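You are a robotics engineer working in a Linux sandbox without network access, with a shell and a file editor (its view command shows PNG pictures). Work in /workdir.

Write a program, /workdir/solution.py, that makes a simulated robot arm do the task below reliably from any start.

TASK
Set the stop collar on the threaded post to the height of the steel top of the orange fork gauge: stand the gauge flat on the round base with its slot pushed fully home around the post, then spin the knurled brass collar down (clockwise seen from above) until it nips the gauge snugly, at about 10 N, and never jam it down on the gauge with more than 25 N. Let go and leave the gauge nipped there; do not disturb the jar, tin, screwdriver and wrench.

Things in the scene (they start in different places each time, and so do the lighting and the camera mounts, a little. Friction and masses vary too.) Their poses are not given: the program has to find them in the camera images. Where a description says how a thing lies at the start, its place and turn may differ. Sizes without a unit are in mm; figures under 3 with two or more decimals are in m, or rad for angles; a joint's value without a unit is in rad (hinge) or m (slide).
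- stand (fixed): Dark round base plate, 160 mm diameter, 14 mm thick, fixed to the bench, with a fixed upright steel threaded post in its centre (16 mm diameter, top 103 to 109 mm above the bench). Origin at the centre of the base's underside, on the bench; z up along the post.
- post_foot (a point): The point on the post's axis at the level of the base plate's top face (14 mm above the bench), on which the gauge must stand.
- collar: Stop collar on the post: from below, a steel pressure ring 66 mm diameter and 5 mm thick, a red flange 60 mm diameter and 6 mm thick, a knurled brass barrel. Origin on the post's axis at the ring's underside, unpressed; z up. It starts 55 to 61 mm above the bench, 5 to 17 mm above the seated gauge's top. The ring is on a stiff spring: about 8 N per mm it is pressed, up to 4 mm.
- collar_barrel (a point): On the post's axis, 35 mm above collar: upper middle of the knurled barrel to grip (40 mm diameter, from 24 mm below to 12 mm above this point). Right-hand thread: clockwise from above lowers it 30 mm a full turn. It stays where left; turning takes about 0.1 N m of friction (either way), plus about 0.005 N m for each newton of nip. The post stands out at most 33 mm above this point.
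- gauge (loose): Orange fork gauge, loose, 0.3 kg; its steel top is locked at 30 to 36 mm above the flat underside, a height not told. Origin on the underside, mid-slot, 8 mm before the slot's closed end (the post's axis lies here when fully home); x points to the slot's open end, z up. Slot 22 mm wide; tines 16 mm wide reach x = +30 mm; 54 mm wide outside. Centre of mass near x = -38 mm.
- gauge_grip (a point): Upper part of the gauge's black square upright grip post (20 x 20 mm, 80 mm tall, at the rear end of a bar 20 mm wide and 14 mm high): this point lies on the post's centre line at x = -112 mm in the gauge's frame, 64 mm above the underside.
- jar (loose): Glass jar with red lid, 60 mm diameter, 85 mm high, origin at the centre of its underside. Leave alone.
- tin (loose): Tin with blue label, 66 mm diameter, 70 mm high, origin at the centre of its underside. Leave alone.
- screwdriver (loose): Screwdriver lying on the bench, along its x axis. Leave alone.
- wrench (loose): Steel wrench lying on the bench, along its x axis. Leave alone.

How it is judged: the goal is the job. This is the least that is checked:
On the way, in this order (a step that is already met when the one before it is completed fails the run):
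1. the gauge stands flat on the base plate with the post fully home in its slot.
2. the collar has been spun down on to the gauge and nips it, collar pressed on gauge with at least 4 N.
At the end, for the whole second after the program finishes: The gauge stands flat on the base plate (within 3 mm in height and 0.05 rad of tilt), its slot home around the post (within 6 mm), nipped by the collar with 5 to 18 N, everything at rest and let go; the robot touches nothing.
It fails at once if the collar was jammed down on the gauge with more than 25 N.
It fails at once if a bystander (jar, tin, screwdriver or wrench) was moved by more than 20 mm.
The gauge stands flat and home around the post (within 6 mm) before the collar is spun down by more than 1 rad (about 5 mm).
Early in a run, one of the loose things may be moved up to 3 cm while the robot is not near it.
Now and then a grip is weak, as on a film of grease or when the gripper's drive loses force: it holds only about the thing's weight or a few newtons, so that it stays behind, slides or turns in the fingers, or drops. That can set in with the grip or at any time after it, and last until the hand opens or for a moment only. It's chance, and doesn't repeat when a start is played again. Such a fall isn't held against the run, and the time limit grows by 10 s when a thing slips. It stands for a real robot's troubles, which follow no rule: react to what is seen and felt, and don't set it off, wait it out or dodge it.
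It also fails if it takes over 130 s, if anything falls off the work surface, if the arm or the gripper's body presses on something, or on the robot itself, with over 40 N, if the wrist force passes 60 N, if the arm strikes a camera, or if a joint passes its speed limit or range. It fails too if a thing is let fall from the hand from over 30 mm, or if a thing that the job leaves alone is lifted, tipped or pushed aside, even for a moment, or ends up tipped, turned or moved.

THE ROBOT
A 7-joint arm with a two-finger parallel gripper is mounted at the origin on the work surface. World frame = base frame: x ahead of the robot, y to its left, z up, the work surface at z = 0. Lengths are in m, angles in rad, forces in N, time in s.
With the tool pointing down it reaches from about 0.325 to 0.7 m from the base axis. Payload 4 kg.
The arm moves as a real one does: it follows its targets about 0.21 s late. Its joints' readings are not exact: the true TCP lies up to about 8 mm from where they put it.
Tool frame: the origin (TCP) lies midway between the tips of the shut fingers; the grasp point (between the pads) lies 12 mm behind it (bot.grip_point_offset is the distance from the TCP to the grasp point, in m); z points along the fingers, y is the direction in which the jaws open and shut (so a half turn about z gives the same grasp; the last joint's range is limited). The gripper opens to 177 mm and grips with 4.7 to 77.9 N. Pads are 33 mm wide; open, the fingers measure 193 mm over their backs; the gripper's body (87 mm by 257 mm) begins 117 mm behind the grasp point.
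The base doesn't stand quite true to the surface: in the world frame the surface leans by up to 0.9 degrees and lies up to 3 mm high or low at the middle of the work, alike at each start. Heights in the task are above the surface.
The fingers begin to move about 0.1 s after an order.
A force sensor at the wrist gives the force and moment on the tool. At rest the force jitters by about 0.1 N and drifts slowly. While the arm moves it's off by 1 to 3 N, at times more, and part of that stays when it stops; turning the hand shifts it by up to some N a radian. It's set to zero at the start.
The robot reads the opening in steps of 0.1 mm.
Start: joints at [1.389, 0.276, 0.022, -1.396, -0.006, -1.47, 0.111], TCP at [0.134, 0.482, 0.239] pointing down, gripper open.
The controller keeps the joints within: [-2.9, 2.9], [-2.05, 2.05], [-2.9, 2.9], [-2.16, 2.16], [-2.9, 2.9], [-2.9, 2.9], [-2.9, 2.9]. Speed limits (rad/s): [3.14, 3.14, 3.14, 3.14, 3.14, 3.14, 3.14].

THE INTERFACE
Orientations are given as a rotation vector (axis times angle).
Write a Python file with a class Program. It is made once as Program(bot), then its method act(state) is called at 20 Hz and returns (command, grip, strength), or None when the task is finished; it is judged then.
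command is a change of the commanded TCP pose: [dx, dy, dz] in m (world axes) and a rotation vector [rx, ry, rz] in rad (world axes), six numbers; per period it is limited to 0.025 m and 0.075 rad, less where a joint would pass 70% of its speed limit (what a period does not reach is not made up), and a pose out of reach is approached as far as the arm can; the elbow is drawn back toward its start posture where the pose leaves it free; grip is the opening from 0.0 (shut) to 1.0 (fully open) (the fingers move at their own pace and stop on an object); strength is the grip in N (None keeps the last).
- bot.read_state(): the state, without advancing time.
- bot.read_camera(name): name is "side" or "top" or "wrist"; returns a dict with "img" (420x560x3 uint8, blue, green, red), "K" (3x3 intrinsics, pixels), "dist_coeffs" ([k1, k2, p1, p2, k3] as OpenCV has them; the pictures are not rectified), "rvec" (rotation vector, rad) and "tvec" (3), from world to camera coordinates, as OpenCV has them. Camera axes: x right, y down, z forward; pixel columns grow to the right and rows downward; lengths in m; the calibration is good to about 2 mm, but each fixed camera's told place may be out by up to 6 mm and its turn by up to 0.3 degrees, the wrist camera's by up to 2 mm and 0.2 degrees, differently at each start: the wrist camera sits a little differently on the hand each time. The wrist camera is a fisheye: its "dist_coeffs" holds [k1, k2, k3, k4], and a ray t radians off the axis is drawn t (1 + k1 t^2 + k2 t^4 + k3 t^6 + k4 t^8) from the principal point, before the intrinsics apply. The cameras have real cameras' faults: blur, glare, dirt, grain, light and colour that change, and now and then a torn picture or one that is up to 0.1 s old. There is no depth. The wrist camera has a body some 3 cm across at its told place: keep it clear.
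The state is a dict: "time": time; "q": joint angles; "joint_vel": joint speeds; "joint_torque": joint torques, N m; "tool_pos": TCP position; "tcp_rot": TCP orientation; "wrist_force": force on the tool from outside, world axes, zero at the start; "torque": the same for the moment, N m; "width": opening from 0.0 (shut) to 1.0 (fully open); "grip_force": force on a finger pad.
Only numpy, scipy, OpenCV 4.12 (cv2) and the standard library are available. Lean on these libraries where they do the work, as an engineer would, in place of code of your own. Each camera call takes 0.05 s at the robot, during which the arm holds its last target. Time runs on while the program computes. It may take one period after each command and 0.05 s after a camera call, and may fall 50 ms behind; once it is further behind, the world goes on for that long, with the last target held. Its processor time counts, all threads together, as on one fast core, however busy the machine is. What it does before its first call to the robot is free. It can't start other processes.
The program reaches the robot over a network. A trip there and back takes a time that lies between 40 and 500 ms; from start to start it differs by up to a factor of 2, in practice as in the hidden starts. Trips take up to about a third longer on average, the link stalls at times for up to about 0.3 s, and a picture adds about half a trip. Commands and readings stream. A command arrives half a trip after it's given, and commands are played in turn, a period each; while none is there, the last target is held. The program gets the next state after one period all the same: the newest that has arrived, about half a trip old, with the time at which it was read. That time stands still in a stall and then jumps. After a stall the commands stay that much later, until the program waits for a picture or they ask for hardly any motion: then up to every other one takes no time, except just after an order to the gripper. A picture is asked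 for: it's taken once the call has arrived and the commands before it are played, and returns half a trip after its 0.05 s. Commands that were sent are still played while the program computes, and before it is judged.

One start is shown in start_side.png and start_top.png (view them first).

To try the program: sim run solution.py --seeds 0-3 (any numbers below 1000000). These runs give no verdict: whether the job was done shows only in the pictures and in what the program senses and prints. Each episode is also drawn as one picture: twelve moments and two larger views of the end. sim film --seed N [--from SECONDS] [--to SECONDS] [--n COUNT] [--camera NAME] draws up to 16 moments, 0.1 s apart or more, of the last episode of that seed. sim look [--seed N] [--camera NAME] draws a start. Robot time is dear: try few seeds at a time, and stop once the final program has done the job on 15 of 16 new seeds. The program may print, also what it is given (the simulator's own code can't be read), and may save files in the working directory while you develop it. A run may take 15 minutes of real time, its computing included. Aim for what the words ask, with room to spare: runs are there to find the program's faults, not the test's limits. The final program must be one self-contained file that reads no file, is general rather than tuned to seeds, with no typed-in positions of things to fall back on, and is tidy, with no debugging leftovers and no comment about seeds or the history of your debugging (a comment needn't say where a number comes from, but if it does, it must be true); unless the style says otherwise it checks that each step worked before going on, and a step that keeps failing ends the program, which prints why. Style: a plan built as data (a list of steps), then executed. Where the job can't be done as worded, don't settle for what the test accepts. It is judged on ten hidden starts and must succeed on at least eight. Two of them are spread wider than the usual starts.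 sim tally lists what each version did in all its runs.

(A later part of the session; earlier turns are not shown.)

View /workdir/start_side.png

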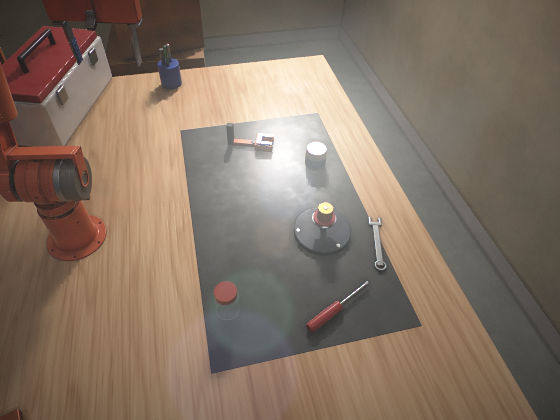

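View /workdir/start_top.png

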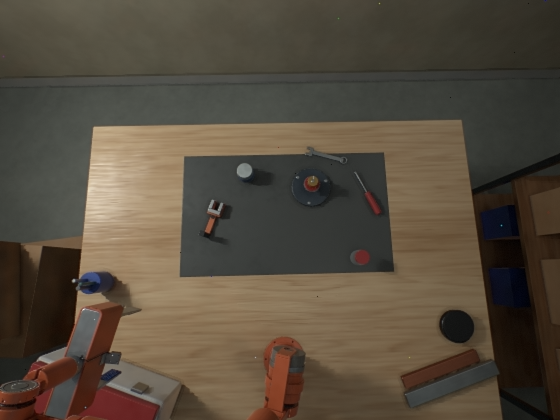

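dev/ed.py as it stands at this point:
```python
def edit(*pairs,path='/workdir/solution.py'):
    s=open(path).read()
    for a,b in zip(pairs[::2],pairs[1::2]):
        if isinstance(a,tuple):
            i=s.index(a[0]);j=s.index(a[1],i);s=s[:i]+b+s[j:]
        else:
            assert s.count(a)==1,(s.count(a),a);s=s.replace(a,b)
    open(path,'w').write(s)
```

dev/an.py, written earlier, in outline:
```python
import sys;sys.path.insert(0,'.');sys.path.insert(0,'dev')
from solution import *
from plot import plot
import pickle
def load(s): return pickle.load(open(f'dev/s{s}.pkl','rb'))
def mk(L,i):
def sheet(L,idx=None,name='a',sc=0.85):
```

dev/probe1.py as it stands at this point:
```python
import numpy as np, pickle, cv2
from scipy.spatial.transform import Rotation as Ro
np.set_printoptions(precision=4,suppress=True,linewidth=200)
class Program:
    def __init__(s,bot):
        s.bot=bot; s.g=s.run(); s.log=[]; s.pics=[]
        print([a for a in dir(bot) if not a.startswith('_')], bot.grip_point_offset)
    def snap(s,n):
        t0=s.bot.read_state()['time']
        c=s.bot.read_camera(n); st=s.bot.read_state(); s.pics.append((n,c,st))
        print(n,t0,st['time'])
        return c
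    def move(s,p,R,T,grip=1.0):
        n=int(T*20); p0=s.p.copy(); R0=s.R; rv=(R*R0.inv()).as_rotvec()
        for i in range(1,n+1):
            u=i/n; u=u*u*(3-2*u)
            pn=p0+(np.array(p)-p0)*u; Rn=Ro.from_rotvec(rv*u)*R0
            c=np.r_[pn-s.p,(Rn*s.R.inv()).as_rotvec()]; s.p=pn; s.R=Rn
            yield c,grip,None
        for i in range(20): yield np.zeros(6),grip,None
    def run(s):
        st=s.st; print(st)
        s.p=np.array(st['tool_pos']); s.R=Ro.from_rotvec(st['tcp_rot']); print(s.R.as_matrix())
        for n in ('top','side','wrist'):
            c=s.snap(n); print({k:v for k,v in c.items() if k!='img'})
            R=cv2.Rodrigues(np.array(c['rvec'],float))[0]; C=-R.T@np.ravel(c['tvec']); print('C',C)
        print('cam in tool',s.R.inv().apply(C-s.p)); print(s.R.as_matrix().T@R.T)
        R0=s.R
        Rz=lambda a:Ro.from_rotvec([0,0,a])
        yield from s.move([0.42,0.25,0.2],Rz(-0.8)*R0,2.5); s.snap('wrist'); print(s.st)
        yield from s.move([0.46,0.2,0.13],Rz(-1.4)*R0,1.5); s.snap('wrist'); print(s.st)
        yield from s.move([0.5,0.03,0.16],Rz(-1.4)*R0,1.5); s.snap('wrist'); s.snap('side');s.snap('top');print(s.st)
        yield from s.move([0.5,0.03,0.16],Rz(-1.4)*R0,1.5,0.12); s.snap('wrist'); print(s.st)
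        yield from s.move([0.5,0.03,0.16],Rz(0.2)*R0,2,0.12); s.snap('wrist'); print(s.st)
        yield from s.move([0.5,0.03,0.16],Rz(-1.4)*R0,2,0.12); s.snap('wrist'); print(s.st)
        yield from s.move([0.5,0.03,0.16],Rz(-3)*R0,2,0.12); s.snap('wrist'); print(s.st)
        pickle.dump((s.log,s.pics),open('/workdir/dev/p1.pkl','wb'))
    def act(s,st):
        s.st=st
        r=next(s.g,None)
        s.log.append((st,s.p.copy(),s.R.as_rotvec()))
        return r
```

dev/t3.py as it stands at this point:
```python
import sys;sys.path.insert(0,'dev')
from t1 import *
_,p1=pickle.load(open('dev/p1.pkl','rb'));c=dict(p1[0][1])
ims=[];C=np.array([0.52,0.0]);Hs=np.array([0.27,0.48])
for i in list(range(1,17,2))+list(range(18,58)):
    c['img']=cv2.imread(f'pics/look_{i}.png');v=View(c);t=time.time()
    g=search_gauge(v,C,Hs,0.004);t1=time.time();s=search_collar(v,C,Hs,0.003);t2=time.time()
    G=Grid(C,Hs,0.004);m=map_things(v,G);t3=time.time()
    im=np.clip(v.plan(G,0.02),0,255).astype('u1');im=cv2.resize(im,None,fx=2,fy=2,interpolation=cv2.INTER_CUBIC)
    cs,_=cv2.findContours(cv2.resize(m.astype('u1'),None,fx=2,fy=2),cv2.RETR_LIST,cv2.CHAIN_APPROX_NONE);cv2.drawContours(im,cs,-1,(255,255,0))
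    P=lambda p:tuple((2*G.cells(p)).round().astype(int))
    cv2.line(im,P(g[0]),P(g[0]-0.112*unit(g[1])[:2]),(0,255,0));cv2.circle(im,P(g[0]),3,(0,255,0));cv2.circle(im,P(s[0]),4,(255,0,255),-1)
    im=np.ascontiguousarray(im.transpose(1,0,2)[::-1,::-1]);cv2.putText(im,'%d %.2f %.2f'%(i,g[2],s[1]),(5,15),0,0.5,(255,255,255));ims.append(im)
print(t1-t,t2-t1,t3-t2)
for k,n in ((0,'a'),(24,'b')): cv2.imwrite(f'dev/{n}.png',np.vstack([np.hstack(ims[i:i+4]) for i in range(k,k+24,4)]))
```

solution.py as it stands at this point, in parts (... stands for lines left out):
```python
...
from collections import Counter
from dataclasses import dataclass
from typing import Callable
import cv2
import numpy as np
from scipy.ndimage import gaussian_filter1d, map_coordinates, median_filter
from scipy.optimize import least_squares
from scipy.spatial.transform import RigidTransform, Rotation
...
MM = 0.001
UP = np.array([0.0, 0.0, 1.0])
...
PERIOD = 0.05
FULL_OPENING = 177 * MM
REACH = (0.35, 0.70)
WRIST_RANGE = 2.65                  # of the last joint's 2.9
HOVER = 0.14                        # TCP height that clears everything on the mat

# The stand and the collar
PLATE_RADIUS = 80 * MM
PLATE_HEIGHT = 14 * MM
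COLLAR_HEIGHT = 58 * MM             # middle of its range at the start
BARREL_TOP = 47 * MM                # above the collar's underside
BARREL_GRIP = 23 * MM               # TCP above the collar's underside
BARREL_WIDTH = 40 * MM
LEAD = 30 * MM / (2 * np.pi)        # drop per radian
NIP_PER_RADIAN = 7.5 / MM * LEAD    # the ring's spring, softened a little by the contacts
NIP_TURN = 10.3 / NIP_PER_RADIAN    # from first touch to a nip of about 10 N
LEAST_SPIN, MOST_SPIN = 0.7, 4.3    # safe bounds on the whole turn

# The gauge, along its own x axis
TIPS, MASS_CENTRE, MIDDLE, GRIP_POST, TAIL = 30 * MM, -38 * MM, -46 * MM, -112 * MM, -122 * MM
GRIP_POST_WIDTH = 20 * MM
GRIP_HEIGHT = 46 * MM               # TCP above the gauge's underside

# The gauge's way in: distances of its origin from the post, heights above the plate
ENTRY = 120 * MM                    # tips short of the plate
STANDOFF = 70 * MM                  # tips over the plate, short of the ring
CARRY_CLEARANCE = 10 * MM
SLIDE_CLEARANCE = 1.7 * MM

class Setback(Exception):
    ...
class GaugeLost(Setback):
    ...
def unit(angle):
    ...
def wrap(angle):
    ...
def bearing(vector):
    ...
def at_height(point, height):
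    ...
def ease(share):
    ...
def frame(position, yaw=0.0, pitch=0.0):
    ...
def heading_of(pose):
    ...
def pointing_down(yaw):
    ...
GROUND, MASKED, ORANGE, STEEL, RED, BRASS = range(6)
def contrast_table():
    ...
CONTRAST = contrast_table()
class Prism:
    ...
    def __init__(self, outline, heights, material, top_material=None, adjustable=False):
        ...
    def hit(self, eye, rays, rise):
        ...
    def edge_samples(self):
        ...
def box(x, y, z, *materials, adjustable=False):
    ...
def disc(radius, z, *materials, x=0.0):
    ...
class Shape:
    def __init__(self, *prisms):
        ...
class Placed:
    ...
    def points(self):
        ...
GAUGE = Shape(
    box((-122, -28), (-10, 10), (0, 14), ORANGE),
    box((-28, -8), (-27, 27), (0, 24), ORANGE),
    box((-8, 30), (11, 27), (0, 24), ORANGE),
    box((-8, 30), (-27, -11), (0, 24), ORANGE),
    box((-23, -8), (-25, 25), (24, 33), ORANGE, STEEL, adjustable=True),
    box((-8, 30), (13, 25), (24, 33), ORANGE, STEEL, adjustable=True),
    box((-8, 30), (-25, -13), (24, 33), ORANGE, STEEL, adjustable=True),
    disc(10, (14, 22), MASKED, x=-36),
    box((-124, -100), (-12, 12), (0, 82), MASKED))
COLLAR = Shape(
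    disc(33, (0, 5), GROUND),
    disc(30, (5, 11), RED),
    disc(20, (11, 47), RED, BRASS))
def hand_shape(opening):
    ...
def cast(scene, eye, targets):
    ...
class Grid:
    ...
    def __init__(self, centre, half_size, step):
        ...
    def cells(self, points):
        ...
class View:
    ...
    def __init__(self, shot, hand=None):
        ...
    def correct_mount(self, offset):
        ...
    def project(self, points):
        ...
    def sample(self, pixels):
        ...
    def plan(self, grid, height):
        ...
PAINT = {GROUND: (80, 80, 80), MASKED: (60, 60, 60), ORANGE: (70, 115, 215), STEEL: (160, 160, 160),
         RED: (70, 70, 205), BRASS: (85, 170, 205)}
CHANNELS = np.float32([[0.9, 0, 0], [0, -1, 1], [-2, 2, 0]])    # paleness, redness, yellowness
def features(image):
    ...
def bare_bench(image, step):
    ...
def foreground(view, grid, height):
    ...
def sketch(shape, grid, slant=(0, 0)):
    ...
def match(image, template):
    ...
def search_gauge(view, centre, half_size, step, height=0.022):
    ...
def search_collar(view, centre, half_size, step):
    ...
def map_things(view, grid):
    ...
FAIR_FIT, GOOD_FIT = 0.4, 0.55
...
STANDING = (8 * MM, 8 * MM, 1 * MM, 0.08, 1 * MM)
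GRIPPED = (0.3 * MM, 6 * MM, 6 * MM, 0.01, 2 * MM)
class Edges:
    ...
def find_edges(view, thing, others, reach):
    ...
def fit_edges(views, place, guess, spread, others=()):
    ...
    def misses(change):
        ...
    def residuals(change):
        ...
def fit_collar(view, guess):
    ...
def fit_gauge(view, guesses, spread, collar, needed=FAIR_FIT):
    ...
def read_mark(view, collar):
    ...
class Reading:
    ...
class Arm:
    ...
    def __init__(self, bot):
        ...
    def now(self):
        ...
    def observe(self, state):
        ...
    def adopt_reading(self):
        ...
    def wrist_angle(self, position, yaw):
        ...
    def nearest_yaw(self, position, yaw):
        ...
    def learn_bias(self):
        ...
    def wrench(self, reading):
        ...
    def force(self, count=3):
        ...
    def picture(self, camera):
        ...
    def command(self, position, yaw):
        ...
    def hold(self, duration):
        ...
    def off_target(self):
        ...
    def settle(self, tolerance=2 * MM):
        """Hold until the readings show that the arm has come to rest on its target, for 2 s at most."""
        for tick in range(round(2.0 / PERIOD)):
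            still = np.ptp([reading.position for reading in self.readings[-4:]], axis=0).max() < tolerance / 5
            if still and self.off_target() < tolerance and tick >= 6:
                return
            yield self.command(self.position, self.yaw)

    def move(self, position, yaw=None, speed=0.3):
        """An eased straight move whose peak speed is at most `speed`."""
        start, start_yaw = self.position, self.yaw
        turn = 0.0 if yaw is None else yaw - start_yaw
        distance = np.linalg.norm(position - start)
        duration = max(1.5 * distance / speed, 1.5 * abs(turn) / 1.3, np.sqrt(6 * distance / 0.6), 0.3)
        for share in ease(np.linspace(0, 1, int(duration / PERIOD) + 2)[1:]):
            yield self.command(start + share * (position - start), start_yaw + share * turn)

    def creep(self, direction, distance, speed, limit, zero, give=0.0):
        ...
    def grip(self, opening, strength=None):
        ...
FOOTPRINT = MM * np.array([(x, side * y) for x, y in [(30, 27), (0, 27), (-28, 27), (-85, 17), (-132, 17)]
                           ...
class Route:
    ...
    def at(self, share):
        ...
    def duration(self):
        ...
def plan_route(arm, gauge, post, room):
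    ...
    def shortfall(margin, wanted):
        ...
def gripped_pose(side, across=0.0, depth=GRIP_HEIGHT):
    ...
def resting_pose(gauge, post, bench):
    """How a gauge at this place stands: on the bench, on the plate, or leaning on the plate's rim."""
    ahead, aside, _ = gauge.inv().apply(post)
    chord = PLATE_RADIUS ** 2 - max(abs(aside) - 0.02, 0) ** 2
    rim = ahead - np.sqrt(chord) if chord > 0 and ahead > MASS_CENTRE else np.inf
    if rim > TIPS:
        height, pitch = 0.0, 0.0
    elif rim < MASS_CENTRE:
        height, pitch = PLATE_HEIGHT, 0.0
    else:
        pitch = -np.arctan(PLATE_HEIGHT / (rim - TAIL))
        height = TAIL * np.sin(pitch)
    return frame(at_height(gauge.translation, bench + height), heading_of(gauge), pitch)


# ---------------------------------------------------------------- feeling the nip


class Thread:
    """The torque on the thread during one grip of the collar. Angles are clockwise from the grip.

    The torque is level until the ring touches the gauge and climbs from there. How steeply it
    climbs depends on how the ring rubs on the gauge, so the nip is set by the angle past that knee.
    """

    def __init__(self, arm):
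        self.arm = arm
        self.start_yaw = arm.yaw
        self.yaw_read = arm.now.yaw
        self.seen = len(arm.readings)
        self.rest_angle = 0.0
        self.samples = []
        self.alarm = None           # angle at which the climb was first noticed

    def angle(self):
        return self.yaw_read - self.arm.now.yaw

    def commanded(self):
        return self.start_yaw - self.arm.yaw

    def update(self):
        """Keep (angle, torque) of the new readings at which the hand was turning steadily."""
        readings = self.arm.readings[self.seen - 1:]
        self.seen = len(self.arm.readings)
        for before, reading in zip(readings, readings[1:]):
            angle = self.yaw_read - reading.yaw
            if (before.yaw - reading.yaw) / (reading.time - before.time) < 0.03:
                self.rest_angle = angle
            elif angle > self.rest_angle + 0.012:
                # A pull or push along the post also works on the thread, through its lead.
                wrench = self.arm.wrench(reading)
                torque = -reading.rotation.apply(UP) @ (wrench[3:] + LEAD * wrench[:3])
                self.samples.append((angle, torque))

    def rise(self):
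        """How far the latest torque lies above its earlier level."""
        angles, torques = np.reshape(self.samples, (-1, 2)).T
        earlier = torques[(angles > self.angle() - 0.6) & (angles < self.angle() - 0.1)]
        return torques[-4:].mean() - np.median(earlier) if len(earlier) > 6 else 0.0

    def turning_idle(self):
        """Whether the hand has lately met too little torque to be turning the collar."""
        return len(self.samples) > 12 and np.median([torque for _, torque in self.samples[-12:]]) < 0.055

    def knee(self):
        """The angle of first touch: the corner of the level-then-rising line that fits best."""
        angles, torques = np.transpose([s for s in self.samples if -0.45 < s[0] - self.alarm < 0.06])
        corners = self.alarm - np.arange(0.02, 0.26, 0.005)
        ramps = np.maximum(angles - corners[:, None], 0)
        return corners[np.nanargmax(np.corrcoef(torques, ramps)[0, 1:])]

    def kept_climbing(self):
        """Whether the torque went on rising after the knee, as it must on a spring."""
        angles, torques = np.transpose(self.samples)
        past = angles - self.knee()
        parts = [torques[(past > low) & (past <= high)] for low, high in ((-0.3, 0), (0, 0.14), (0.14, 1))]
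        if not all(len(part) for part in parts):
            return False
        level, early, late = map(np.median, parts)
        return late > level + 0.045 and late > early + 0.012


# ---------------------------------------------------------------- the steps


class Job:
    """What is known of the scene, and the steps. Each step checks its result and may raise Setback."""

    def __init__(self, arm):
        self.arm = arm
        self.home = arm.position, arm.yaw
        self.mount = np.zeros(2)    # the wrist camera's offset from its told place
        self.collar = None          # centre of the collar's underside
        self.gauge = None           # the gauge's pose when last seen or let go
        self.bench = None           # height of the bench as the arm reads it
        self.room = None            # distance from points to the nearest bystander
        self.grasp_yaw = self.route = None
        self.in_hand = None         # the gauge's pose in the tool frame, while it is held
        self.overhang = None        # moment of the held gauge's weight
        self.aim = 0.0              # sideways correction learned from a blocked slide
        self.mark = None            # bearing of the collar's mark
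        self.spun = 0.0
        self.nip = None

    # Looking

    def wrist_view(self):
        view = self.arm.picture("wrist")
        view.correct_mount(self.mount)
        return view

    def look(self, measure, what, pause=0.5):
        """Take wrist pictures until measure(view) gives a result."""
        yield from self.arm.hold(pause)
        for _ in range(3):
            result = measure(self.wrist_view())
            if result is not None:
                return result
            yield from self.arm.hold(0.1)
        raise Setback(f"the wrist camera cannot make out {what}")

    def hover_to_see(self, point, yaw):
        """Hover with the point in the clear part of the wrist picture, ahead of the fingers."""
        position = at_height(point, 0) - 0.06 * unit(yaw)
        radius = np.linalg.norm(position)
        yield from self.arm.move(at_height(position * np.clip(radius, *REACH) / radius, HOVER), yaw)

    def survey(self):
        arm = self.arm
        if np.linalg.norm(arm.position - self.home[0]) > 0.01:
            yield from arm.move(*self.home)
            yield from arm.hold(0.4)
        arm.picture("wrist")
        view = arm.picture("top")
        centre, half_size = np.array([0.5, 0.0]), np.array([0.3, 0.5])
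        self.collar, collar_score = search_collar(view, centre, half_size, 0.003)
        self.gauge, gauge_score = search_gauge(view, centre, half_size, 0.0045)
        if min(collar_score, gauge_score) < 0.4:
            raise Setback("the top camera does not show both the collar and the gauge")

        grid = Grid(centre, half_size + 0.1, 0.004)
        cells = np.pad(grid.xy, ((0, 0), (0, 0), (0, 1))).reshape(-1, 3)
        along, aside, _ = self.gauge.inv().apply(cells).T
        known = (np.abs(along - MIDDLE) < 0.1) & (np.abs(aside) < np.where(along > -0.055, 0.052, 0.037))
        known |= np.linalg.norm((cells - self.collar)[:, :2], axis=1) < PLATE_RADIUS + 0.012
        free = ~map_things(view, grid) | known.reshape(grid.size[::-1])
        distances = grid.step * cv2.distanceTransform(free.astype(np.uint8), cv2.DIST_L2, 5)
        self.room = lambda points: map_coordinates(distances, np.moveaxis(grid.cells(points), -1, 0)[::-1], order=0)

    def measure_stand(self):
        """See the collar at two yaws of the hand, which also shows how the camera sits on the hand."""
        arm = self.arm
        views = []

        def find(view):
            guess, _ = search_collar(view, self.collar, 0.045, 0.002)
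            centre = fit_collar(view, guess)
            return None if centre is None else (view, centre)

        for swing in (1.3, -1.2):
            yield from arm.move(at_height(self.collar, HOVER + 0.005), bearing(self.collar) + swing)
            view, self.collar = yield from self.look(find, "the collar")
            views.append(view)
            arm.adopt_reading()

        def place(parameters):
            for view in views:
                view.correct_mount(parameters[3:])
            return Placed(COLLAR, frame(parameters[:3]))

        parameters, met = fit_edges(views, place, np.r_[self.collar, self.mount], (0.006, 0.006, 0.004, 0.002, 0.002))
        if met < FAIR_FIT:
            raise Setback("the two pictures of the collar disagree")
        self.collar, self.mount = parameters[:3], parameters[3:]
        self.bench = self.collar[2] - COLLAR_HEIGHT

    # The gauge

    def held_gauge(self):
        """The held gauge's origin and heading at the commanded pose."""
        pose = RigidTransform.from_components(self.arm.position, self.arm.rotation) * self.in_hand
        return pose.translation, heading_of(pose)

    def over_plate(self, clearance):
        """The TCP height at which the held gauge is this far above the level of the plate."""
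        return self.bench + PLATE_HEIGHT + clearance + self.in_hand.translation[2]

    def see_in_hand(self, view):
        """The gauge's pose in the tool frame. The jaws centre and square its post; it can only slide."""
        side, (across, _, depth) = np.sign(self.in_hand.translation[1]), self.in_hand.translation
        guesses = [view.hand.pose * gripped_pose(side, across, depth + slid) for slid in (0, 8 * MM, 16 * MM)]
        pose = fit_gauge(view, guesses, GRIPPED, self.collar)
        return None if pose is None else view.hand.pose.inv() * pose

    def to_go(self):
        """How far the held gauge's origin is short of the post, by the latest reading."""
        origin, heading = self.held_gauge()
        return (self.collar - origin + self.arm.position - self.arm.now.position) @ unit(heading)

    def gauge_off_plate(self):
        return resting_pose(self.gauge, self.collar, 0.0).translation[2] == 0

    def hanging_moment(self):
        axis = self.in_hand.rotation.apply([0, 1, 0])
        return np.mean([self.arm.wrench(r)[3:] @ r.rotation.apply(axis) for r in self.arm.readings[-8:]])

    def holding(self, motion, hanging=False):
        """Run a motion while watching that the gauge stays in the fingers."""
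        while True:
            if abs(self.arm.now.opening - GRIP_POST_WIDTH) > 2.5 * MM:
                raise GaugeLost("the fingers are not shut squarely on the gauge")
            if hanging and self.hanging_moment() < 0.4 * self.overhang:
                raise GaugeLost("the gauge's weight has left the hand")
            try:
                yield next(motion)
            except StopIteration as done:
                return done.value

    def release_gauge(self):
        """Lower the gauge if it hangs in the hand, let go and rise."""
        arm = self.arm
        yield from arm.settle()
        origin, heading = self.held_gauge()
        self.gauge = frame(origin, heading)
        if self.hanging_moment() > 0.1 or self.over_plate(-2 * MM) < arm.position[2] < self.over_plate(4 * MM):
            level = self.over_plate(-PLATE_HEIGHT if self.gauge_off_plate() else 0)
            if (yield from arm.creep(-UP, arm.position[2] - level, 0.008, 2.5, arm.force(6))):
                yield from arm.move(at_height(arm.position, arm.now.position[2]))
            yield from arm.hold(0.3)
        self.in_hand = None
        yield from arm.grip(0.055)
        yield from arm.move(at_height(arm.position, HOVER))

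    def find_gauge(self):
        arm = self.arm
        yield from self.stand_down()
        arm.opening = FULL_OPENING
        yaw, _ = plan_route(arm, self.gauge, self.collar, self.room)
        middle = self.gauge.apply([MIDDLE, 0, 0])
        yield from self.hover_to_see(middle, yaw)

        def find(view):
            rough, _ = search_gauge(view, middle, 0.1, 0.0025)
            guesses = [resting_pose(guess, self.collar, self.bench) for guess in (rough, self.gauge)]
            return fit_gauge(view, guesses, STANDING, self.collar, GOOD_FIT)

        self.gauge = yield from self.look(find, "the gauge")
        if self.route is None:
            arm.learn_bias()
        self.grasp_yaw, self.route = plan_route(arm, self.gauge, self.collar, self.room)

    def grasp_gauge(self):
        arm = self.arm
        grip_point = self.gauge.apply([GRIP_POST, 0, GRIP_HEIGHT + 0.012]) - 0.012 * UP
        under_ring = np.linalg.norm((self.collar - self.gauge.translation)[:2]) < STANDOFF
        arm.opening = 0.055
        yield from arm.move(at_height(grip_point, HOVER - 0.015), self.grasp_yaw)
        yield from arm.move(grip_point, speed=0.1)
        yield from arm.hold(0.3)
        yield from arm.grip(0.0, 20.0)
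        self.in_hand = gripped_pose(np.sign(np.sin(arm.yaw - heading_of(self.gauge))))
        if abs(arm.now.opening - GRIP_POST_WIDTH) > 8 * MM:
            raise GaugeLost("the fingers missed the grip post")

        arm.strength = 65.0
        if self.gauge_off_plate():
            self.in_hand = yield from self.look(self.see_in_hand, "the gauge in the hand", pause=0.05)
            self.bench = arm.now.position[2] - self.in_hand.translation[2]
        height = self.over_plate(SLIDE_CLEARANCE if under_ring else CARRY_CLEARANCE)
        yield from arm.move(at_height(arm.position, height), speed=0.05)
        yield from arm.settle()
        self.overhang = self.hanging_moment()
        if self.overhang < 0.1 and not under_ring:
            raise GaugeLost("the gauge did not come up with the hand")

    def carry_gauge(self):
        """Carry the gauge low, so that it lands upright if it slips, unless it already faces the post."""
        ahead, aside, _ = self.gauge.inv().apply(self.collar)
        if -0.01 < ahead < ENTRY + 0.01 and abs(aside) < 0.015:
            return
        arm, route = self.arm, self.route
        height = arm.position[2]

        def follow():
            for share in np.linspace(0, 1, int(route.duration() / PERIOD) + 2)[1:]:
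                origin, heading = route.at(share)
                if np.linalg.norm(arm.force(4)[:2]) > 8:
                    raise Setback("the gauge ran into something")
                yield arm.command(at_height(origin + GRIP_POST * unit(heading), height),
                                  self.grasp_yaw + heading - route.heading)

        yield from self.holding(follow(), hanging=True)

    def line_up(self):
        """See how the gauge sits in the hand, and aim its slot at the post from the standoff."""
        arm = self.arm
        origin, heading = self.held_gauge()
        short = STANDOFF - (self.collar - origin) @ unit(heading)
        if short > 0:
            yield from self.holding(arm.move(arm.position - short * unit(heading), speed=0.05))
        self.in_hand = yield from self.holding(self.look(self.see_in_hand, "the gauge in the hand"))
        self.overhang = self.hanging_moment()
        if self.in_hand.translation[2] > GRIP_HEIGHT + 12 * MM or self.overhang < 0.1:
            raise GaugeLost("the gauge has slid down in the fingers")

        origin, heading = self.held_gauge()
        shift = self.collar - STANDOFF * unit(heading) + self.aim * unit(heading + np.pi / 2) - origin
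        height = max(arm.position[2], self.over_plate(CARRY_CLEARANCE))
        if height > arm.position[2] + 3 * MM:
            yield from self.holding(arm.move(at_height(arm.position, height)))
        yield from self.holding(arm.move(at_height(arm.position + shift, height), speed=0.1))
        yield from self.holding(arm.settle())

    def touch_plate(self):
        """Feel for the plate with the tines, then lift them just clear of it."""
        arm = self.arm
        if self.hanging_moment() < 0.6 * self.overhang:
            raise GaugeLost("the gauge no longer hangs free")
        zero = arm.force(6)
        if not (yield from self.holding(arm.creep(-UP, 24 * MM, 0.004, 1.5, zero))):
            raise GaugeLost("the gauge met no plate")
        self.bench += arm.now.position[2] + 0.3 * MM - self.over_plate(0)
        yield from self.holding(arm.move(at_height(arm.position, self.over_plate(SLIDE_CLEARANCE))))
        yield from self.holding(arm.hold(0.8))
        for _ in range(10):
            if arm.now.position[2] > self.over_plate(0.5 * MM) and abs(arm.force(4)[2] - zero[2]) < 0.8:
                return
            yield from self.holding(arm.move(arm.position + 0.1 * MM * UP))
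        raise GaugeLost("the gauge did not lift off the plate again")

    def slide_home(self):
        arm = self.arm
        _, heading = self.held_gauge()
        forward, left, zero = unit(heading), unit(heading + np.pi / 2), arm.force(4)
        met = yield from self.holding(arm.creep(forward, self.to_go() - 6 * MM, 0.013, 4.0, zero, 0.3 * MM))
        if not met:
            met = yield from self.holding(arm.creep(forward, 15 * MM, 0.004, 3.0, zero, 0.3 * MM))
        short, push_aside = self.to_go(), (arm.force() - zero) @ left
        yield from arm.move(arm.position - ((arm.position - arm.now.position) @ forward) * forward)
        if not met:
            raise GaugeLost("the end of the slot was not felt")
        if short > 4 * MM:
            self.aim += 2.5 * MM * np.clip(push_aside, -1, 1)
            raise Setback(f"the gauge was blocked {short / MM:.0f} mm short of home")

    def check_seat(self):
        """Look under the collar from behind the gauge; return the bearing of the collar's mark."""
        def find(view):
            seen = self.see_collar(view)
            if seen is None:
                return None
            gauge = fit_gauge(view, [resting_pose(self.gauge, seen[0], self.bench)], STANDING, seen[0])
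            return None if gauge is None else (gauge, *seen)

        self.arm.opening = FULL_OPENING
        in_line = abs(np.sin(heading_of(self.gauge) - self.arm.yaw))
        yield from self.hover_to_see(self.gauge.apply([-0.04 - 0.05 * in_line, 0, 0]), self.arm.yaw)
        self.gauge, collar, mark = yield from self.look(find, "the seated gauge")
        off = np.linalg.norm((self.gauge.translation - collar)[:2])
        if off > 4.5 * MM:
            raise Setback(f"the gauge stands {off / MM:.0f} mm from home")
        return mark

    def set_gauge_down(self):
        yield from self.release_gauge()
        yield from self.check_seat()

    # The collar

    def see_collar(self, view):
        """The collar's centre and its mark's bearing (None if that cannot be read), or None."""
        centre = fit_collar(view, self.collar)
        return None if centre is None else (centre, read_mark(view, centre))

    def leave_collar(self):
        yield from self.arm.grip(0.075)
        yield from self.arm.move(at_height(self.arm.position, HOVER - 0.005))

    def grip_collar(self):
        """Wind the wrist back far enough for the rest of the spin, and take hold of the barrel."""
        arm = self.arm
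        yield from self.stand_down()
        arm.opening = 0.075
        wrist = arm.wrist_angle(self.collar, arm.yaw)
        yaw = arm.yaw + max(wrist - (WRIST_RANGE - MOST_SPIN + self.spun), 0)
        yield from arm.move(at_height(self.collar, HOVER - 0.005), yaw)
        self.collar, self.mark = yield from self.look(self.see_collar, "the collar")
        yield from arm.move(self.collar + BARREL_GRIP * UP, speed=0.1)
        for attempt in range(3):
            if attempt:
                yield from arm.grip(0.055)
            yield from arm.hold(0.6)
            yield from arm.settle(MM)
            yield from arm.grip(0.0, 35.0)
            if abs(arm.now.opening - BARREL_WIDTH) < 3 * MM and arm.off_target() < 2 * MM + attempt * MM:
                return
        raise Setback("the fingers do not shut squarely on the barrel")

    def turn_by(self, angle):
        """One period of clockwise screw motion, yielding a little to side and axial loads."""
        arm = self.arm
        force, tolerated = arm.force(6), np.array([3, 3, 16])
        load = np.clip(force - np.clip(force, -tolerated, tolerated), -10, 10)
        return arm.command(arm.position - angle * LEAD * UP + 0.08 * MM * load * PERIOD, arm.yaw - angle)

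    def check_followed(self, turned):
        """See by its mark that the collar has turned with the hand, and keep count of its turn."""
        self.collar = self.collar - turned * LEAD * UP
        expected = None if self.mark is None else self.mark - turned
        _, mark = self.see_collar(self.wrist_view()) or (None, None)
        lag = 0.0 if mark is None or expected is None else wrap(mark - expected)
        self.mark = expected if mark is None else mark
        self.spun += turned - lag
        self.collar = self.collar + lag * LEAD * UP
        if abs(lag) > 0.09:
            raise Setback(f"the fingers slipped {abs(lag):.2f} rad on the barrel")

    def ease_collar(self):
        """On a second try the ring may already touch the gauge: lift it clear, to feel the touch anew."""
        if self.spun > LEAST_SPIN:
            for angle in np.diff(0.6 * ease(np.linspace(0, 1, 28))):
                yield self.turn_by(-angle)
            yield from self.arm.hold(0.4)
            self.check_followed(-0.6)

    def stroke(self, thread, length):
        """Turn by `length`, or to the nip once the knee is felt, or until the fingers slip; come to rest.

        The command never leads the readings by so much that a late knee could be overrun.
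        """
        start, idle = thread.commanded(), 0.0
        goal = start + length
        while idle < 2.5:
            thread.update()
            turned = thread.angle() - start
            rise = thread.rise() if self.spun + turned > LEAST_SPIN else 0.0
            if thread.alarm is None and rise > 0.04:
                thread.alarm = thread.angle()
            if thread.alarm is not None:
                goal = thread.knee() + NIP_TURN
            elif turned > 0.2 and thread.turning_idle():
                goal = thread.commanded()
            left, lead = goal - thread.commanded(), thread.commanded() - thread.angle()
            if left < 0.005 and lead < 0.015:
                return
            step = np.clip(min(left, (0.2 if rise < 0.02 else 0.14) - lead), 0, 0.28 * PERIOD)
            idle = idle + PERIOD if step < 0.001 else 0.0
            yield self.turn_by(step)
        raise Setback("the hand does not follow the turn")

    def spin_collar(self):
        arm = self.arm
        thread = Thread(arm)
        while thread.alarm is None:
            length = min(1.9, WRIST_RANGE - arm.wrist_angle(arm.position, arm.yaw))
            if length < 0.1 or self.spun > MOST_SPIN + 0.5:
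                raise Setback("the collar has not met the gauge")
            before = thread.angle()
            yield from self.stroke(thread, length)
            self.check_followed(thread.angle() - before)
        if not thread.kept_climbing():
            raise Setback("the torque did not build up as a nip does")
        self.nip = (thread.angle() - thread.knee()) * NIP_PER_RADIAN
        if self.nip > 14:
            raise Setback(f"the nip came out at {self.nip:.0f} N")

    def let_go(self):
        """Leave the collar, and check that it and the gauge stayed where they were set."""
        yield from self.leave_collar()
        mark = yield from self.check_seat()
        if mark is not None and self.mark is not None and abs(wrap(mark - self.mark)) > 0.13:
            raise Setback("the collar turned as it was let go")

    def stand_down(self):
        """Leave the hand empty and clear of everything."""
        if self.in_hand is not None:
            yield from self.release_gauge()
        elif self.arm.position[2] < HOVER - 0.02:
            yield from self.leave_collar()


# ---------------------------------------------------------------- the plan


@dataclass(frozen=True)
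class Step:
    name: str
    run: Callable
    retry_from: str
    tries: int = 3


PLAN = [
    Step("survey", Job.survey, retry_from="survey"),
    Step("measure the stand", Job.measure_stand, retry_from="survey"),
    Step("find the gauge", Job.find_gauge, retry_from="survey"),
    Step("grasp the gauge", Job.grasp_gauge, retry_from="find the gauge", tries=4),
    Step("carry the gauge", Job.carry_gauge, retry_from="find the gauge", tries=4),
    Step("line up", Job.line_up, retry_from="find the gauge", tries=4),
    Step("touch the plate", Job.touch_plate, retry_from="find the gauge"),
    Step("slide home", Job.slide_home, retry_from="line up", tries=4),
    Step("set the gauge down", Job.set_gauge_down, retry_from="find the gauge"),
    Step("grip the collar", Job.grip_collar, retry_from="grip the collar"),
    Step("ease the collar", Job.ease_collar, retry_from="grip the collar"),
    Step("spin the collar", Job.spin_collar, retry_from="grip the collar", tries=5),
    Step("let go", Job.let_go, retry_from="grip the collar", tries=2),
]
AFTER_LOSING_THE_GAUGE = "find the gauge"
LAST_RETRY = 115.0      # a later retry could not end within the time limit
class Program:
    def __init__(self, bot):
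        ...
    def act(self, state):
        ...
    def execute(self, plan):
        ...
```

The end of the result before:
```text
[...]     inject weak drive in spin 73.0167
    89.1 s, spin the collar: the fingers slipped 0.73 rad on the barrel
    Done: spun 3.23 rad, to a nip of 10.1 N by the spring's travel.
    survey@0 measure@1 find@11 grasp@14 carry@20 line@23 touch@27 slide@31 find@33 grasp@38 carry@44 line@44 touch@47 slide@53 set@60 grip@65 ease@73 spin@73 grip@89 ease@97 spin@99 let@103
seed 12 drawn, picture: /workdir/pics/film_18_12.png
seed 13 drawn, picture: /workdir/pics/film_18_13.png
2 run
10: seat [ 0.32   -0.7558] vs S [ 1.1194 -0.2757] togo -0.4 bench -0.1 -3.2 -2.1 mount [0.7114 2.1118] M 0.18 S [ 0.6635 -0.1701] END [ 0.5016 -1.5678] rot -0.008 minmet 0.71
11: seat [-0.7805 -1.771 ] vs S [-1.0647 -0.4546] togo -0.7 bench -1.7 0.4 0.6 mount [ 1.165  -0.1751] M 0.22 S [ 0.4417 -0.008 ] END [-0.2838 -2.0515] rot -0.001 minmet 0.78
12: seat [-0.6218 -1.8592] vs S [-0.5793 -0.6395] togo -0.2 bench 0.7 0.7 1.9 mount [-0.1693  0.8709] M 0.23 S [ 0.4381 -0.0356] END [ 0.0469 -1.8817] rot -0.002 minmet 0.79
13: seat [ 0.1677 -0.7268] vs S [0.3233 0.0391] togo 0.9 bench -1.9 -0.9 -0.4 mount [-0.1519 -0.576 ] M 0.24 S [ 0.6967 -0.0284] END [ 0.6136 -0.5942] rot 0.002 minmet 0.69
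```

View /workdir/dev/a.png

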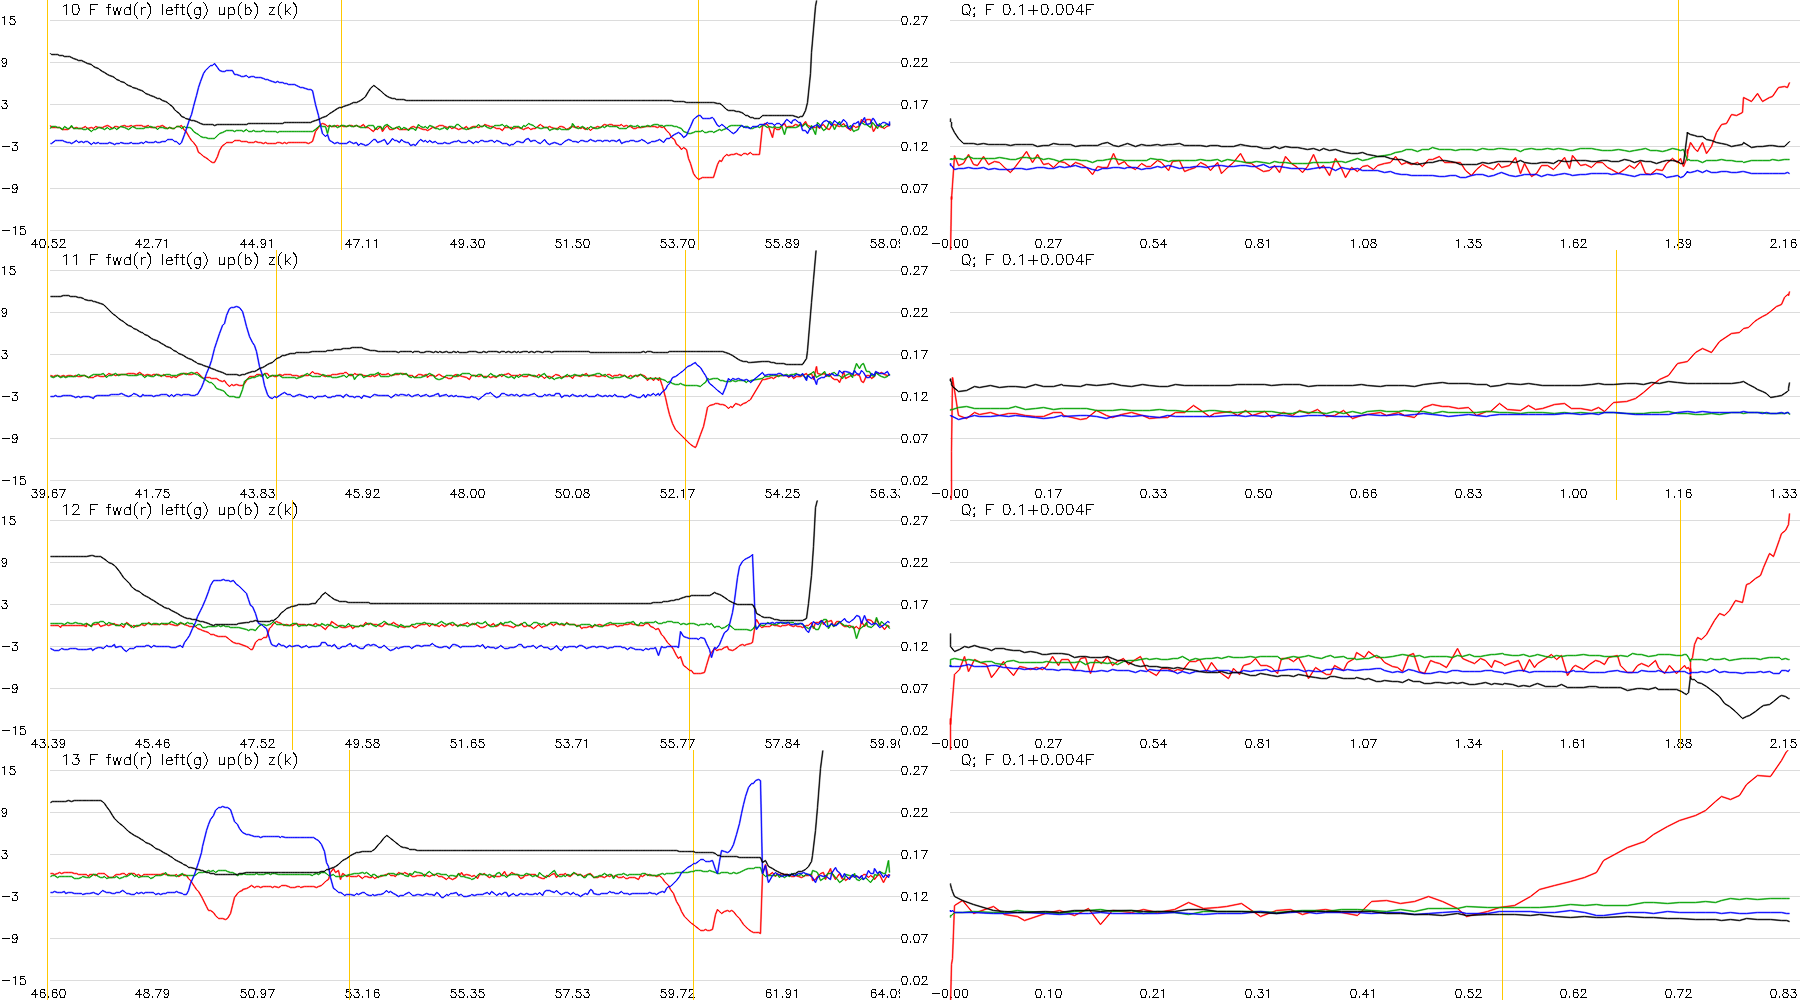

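```bash
cd /workdir; python3 - <<'E'
import sys;sys.path.insert(0,'/workdir/dev')
from ed import edit
edit(('        for _ in range(10):\n            if arm.now.position[2]','    def slide_home'),'''        for _ in range(16):
            if arm.now.position[2] > self.over_plate(0.5 * MM) and abs(arm.force(4)[2] - zero[2]) < 0.8:
                break
            yield from self.holding(arm.move(arm.position + 0.25 * MM * UP))
        else:
            raise GaugeLost("the gauge did not lift off the plate again")
        yield from self.holding(arm.move(at_height(arm.position, self.over_plate(SLIDE_CLEARANCE))))

''',
'''    def move(self, position''','''    def arrive(self, tolerance):
        """Settle in free air, and make up for any part of the commands that the arm has dropped."""
        yield from self.settle(tolerance)
        if self.off_target() > 2 * MM:
            target = self.position, self.yaw
            self.adopt_reading()
            yield from self.move(*target)
            yield from self.settle(tolerance)

    def move(self, position''',
'yield from self.holding(arm.settle())','yield from self.holding(arm.arrive(2 * MM))',
'yield from arm.settle(MM)','yield from arm.arrive(MM)',
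'        arm.opening = 0.055\n','        arm.opening = AROUND_GRIP_POST\n',
'''        self.in_hand = None
        yield from arm.grip(0.055)''','''        self.in_hand = None
        yield from arm.grip(AROUND_GRIP_POST)''',
'yield from arm.grip(0.055)','yield from arm.grip(AROUND_BARREL)','arm.grip(0.075)','arm.grip(AROUND_BARREL)','arm.opening = 0.075','arm.opening = AROUND_BARREL',
'GRIP_POST_WIDTH = 20 * MM\n','GRIP_POST_WIDTH = 20 * MM\nAROUND_GRIP_POST = 46 * MM          # opening of the fingers\n',
'BARREL_WIDTH = 40 * MM\n','BARREL_WIDTH = 40 * MM\nAROUND_BARREL = 75 * MM             # opening of the fingers\n')
E
cat > dev/t14.py <<'E'
from an import *
for s in sys.argv[1:]:
    L=load(s);M=L['measure the stand'];o=[]
    for i,g,p,m in L['fits']:
        if len(p)==3 and i>5:
            v=mk(L,i);v.correct_mount(M['mount']);a=read_mark(v,p);o.append((a,heading_of(v.hand.pose),L['shots'][i][2]['width']<0.25))
    print(s,'unread',sum(a is None for a,_,_ in o),'of',len(o),'lag',[round(float(wrap(b[0]-a[0]-(b[1]-a[1]))),2) for a,b in zip(o,o[1:]) if b[2] and None not in (a[0],b[0])],'release',None if None in (o[-1][0],o[-2][0]) else round(wrap(o[-1][0]-o[-2][0]),3))
E
python3 dev/t14.py 2 3 4 5 6 7 8 9 10 11 12 13
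for s in $(seq 200 299); do sim look --seed $s --camera top >/dev/null; done
cat > dev/t15.py <<'E'
from an import *
from multiprocessing import Pool
_,p1=pickle.load(open('dev/p1.pkl','rb'));c=dict(p1[0][1])
def f(i):
    c['img']=cv2.imread(f'pics/look_{i}.png');v=View(c);C,H=np.array([.5,0]),np.array([.3,.5])
    g,gs=search_gauge(v,C,H,0.0045);s,ss=search_collar(v,C,H,0.003)
    a=v.plan(Grid(g.apply([MIDDLE,0,0]),0.12,0.002),0.02);G=Grid(g.apply([MIDDLE,0,0]),0.12,0.002);a=np.clip(a*1.3,0,255).astype('u1');cv2.circle(a,tuple(G.cells(g.translation).astype(int)),2,(0,255,0),-1)
    b=np.clip(1.3*v.plan(Grid(s,np.array([0.06,0.12]),0.002),0.06),0,255).astype('u1')
    im=np.hstack([a[:119,:119],b[:119,:59]]);cv2.putText(im,'%d %.2f %.2f'%(i,gs,ss),(2,12),0,0.4,(255,255,0));return im,gs,ss
with Pool(4) as P: r=P.map(f,range(58,158))
print(min(x[1] for x in r),min(x[2] for x in r))
cv2.imwrite('dev/a.png',np.vstack([np.hstack([x[0] for x in r[i:i+10]]) for i in range(0,100,10)]))
E
python3 dev/t15.py
```

View /workdir/dev/a.png

```text
2 unread 0 of 5 lag [0.0, 0.01] release -0.026
3 unread 0 of 6 lag [-0.0, -0.02, -0.0] release 0.0
4 unread 0 of 6 lag [0.0, 0.0, -0.0] release 0.0
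5 unread 0 of 6 lag [-0.02, 0.0, 0.0] release 0.0
6 unread 0 of 5 lag [-0.01, -0.01] release 0.026
7 unread 0 of 5 lag [0.02, 0.01] release 0.026
8 unread 0 of 5 lag [-0.01, 0.0] release 0.0
9 unread 0 of 5 lag [-0.01, 0.03] release 0.0
10 unread 0 of 8 lag [0.19, -0.05, 0.04, -0.01] release 0.052
11 unread 0 of 7 lag [0.24, 0.01, 0.02] release -0.052
12 unread 0 of 8 lag [0.2, -0.02, 0.01, -0.0] release 0.026
13 unread 1 of 8 lag [0.07, 0.75, -0.02] release None
0.5535055 0.64183843
```

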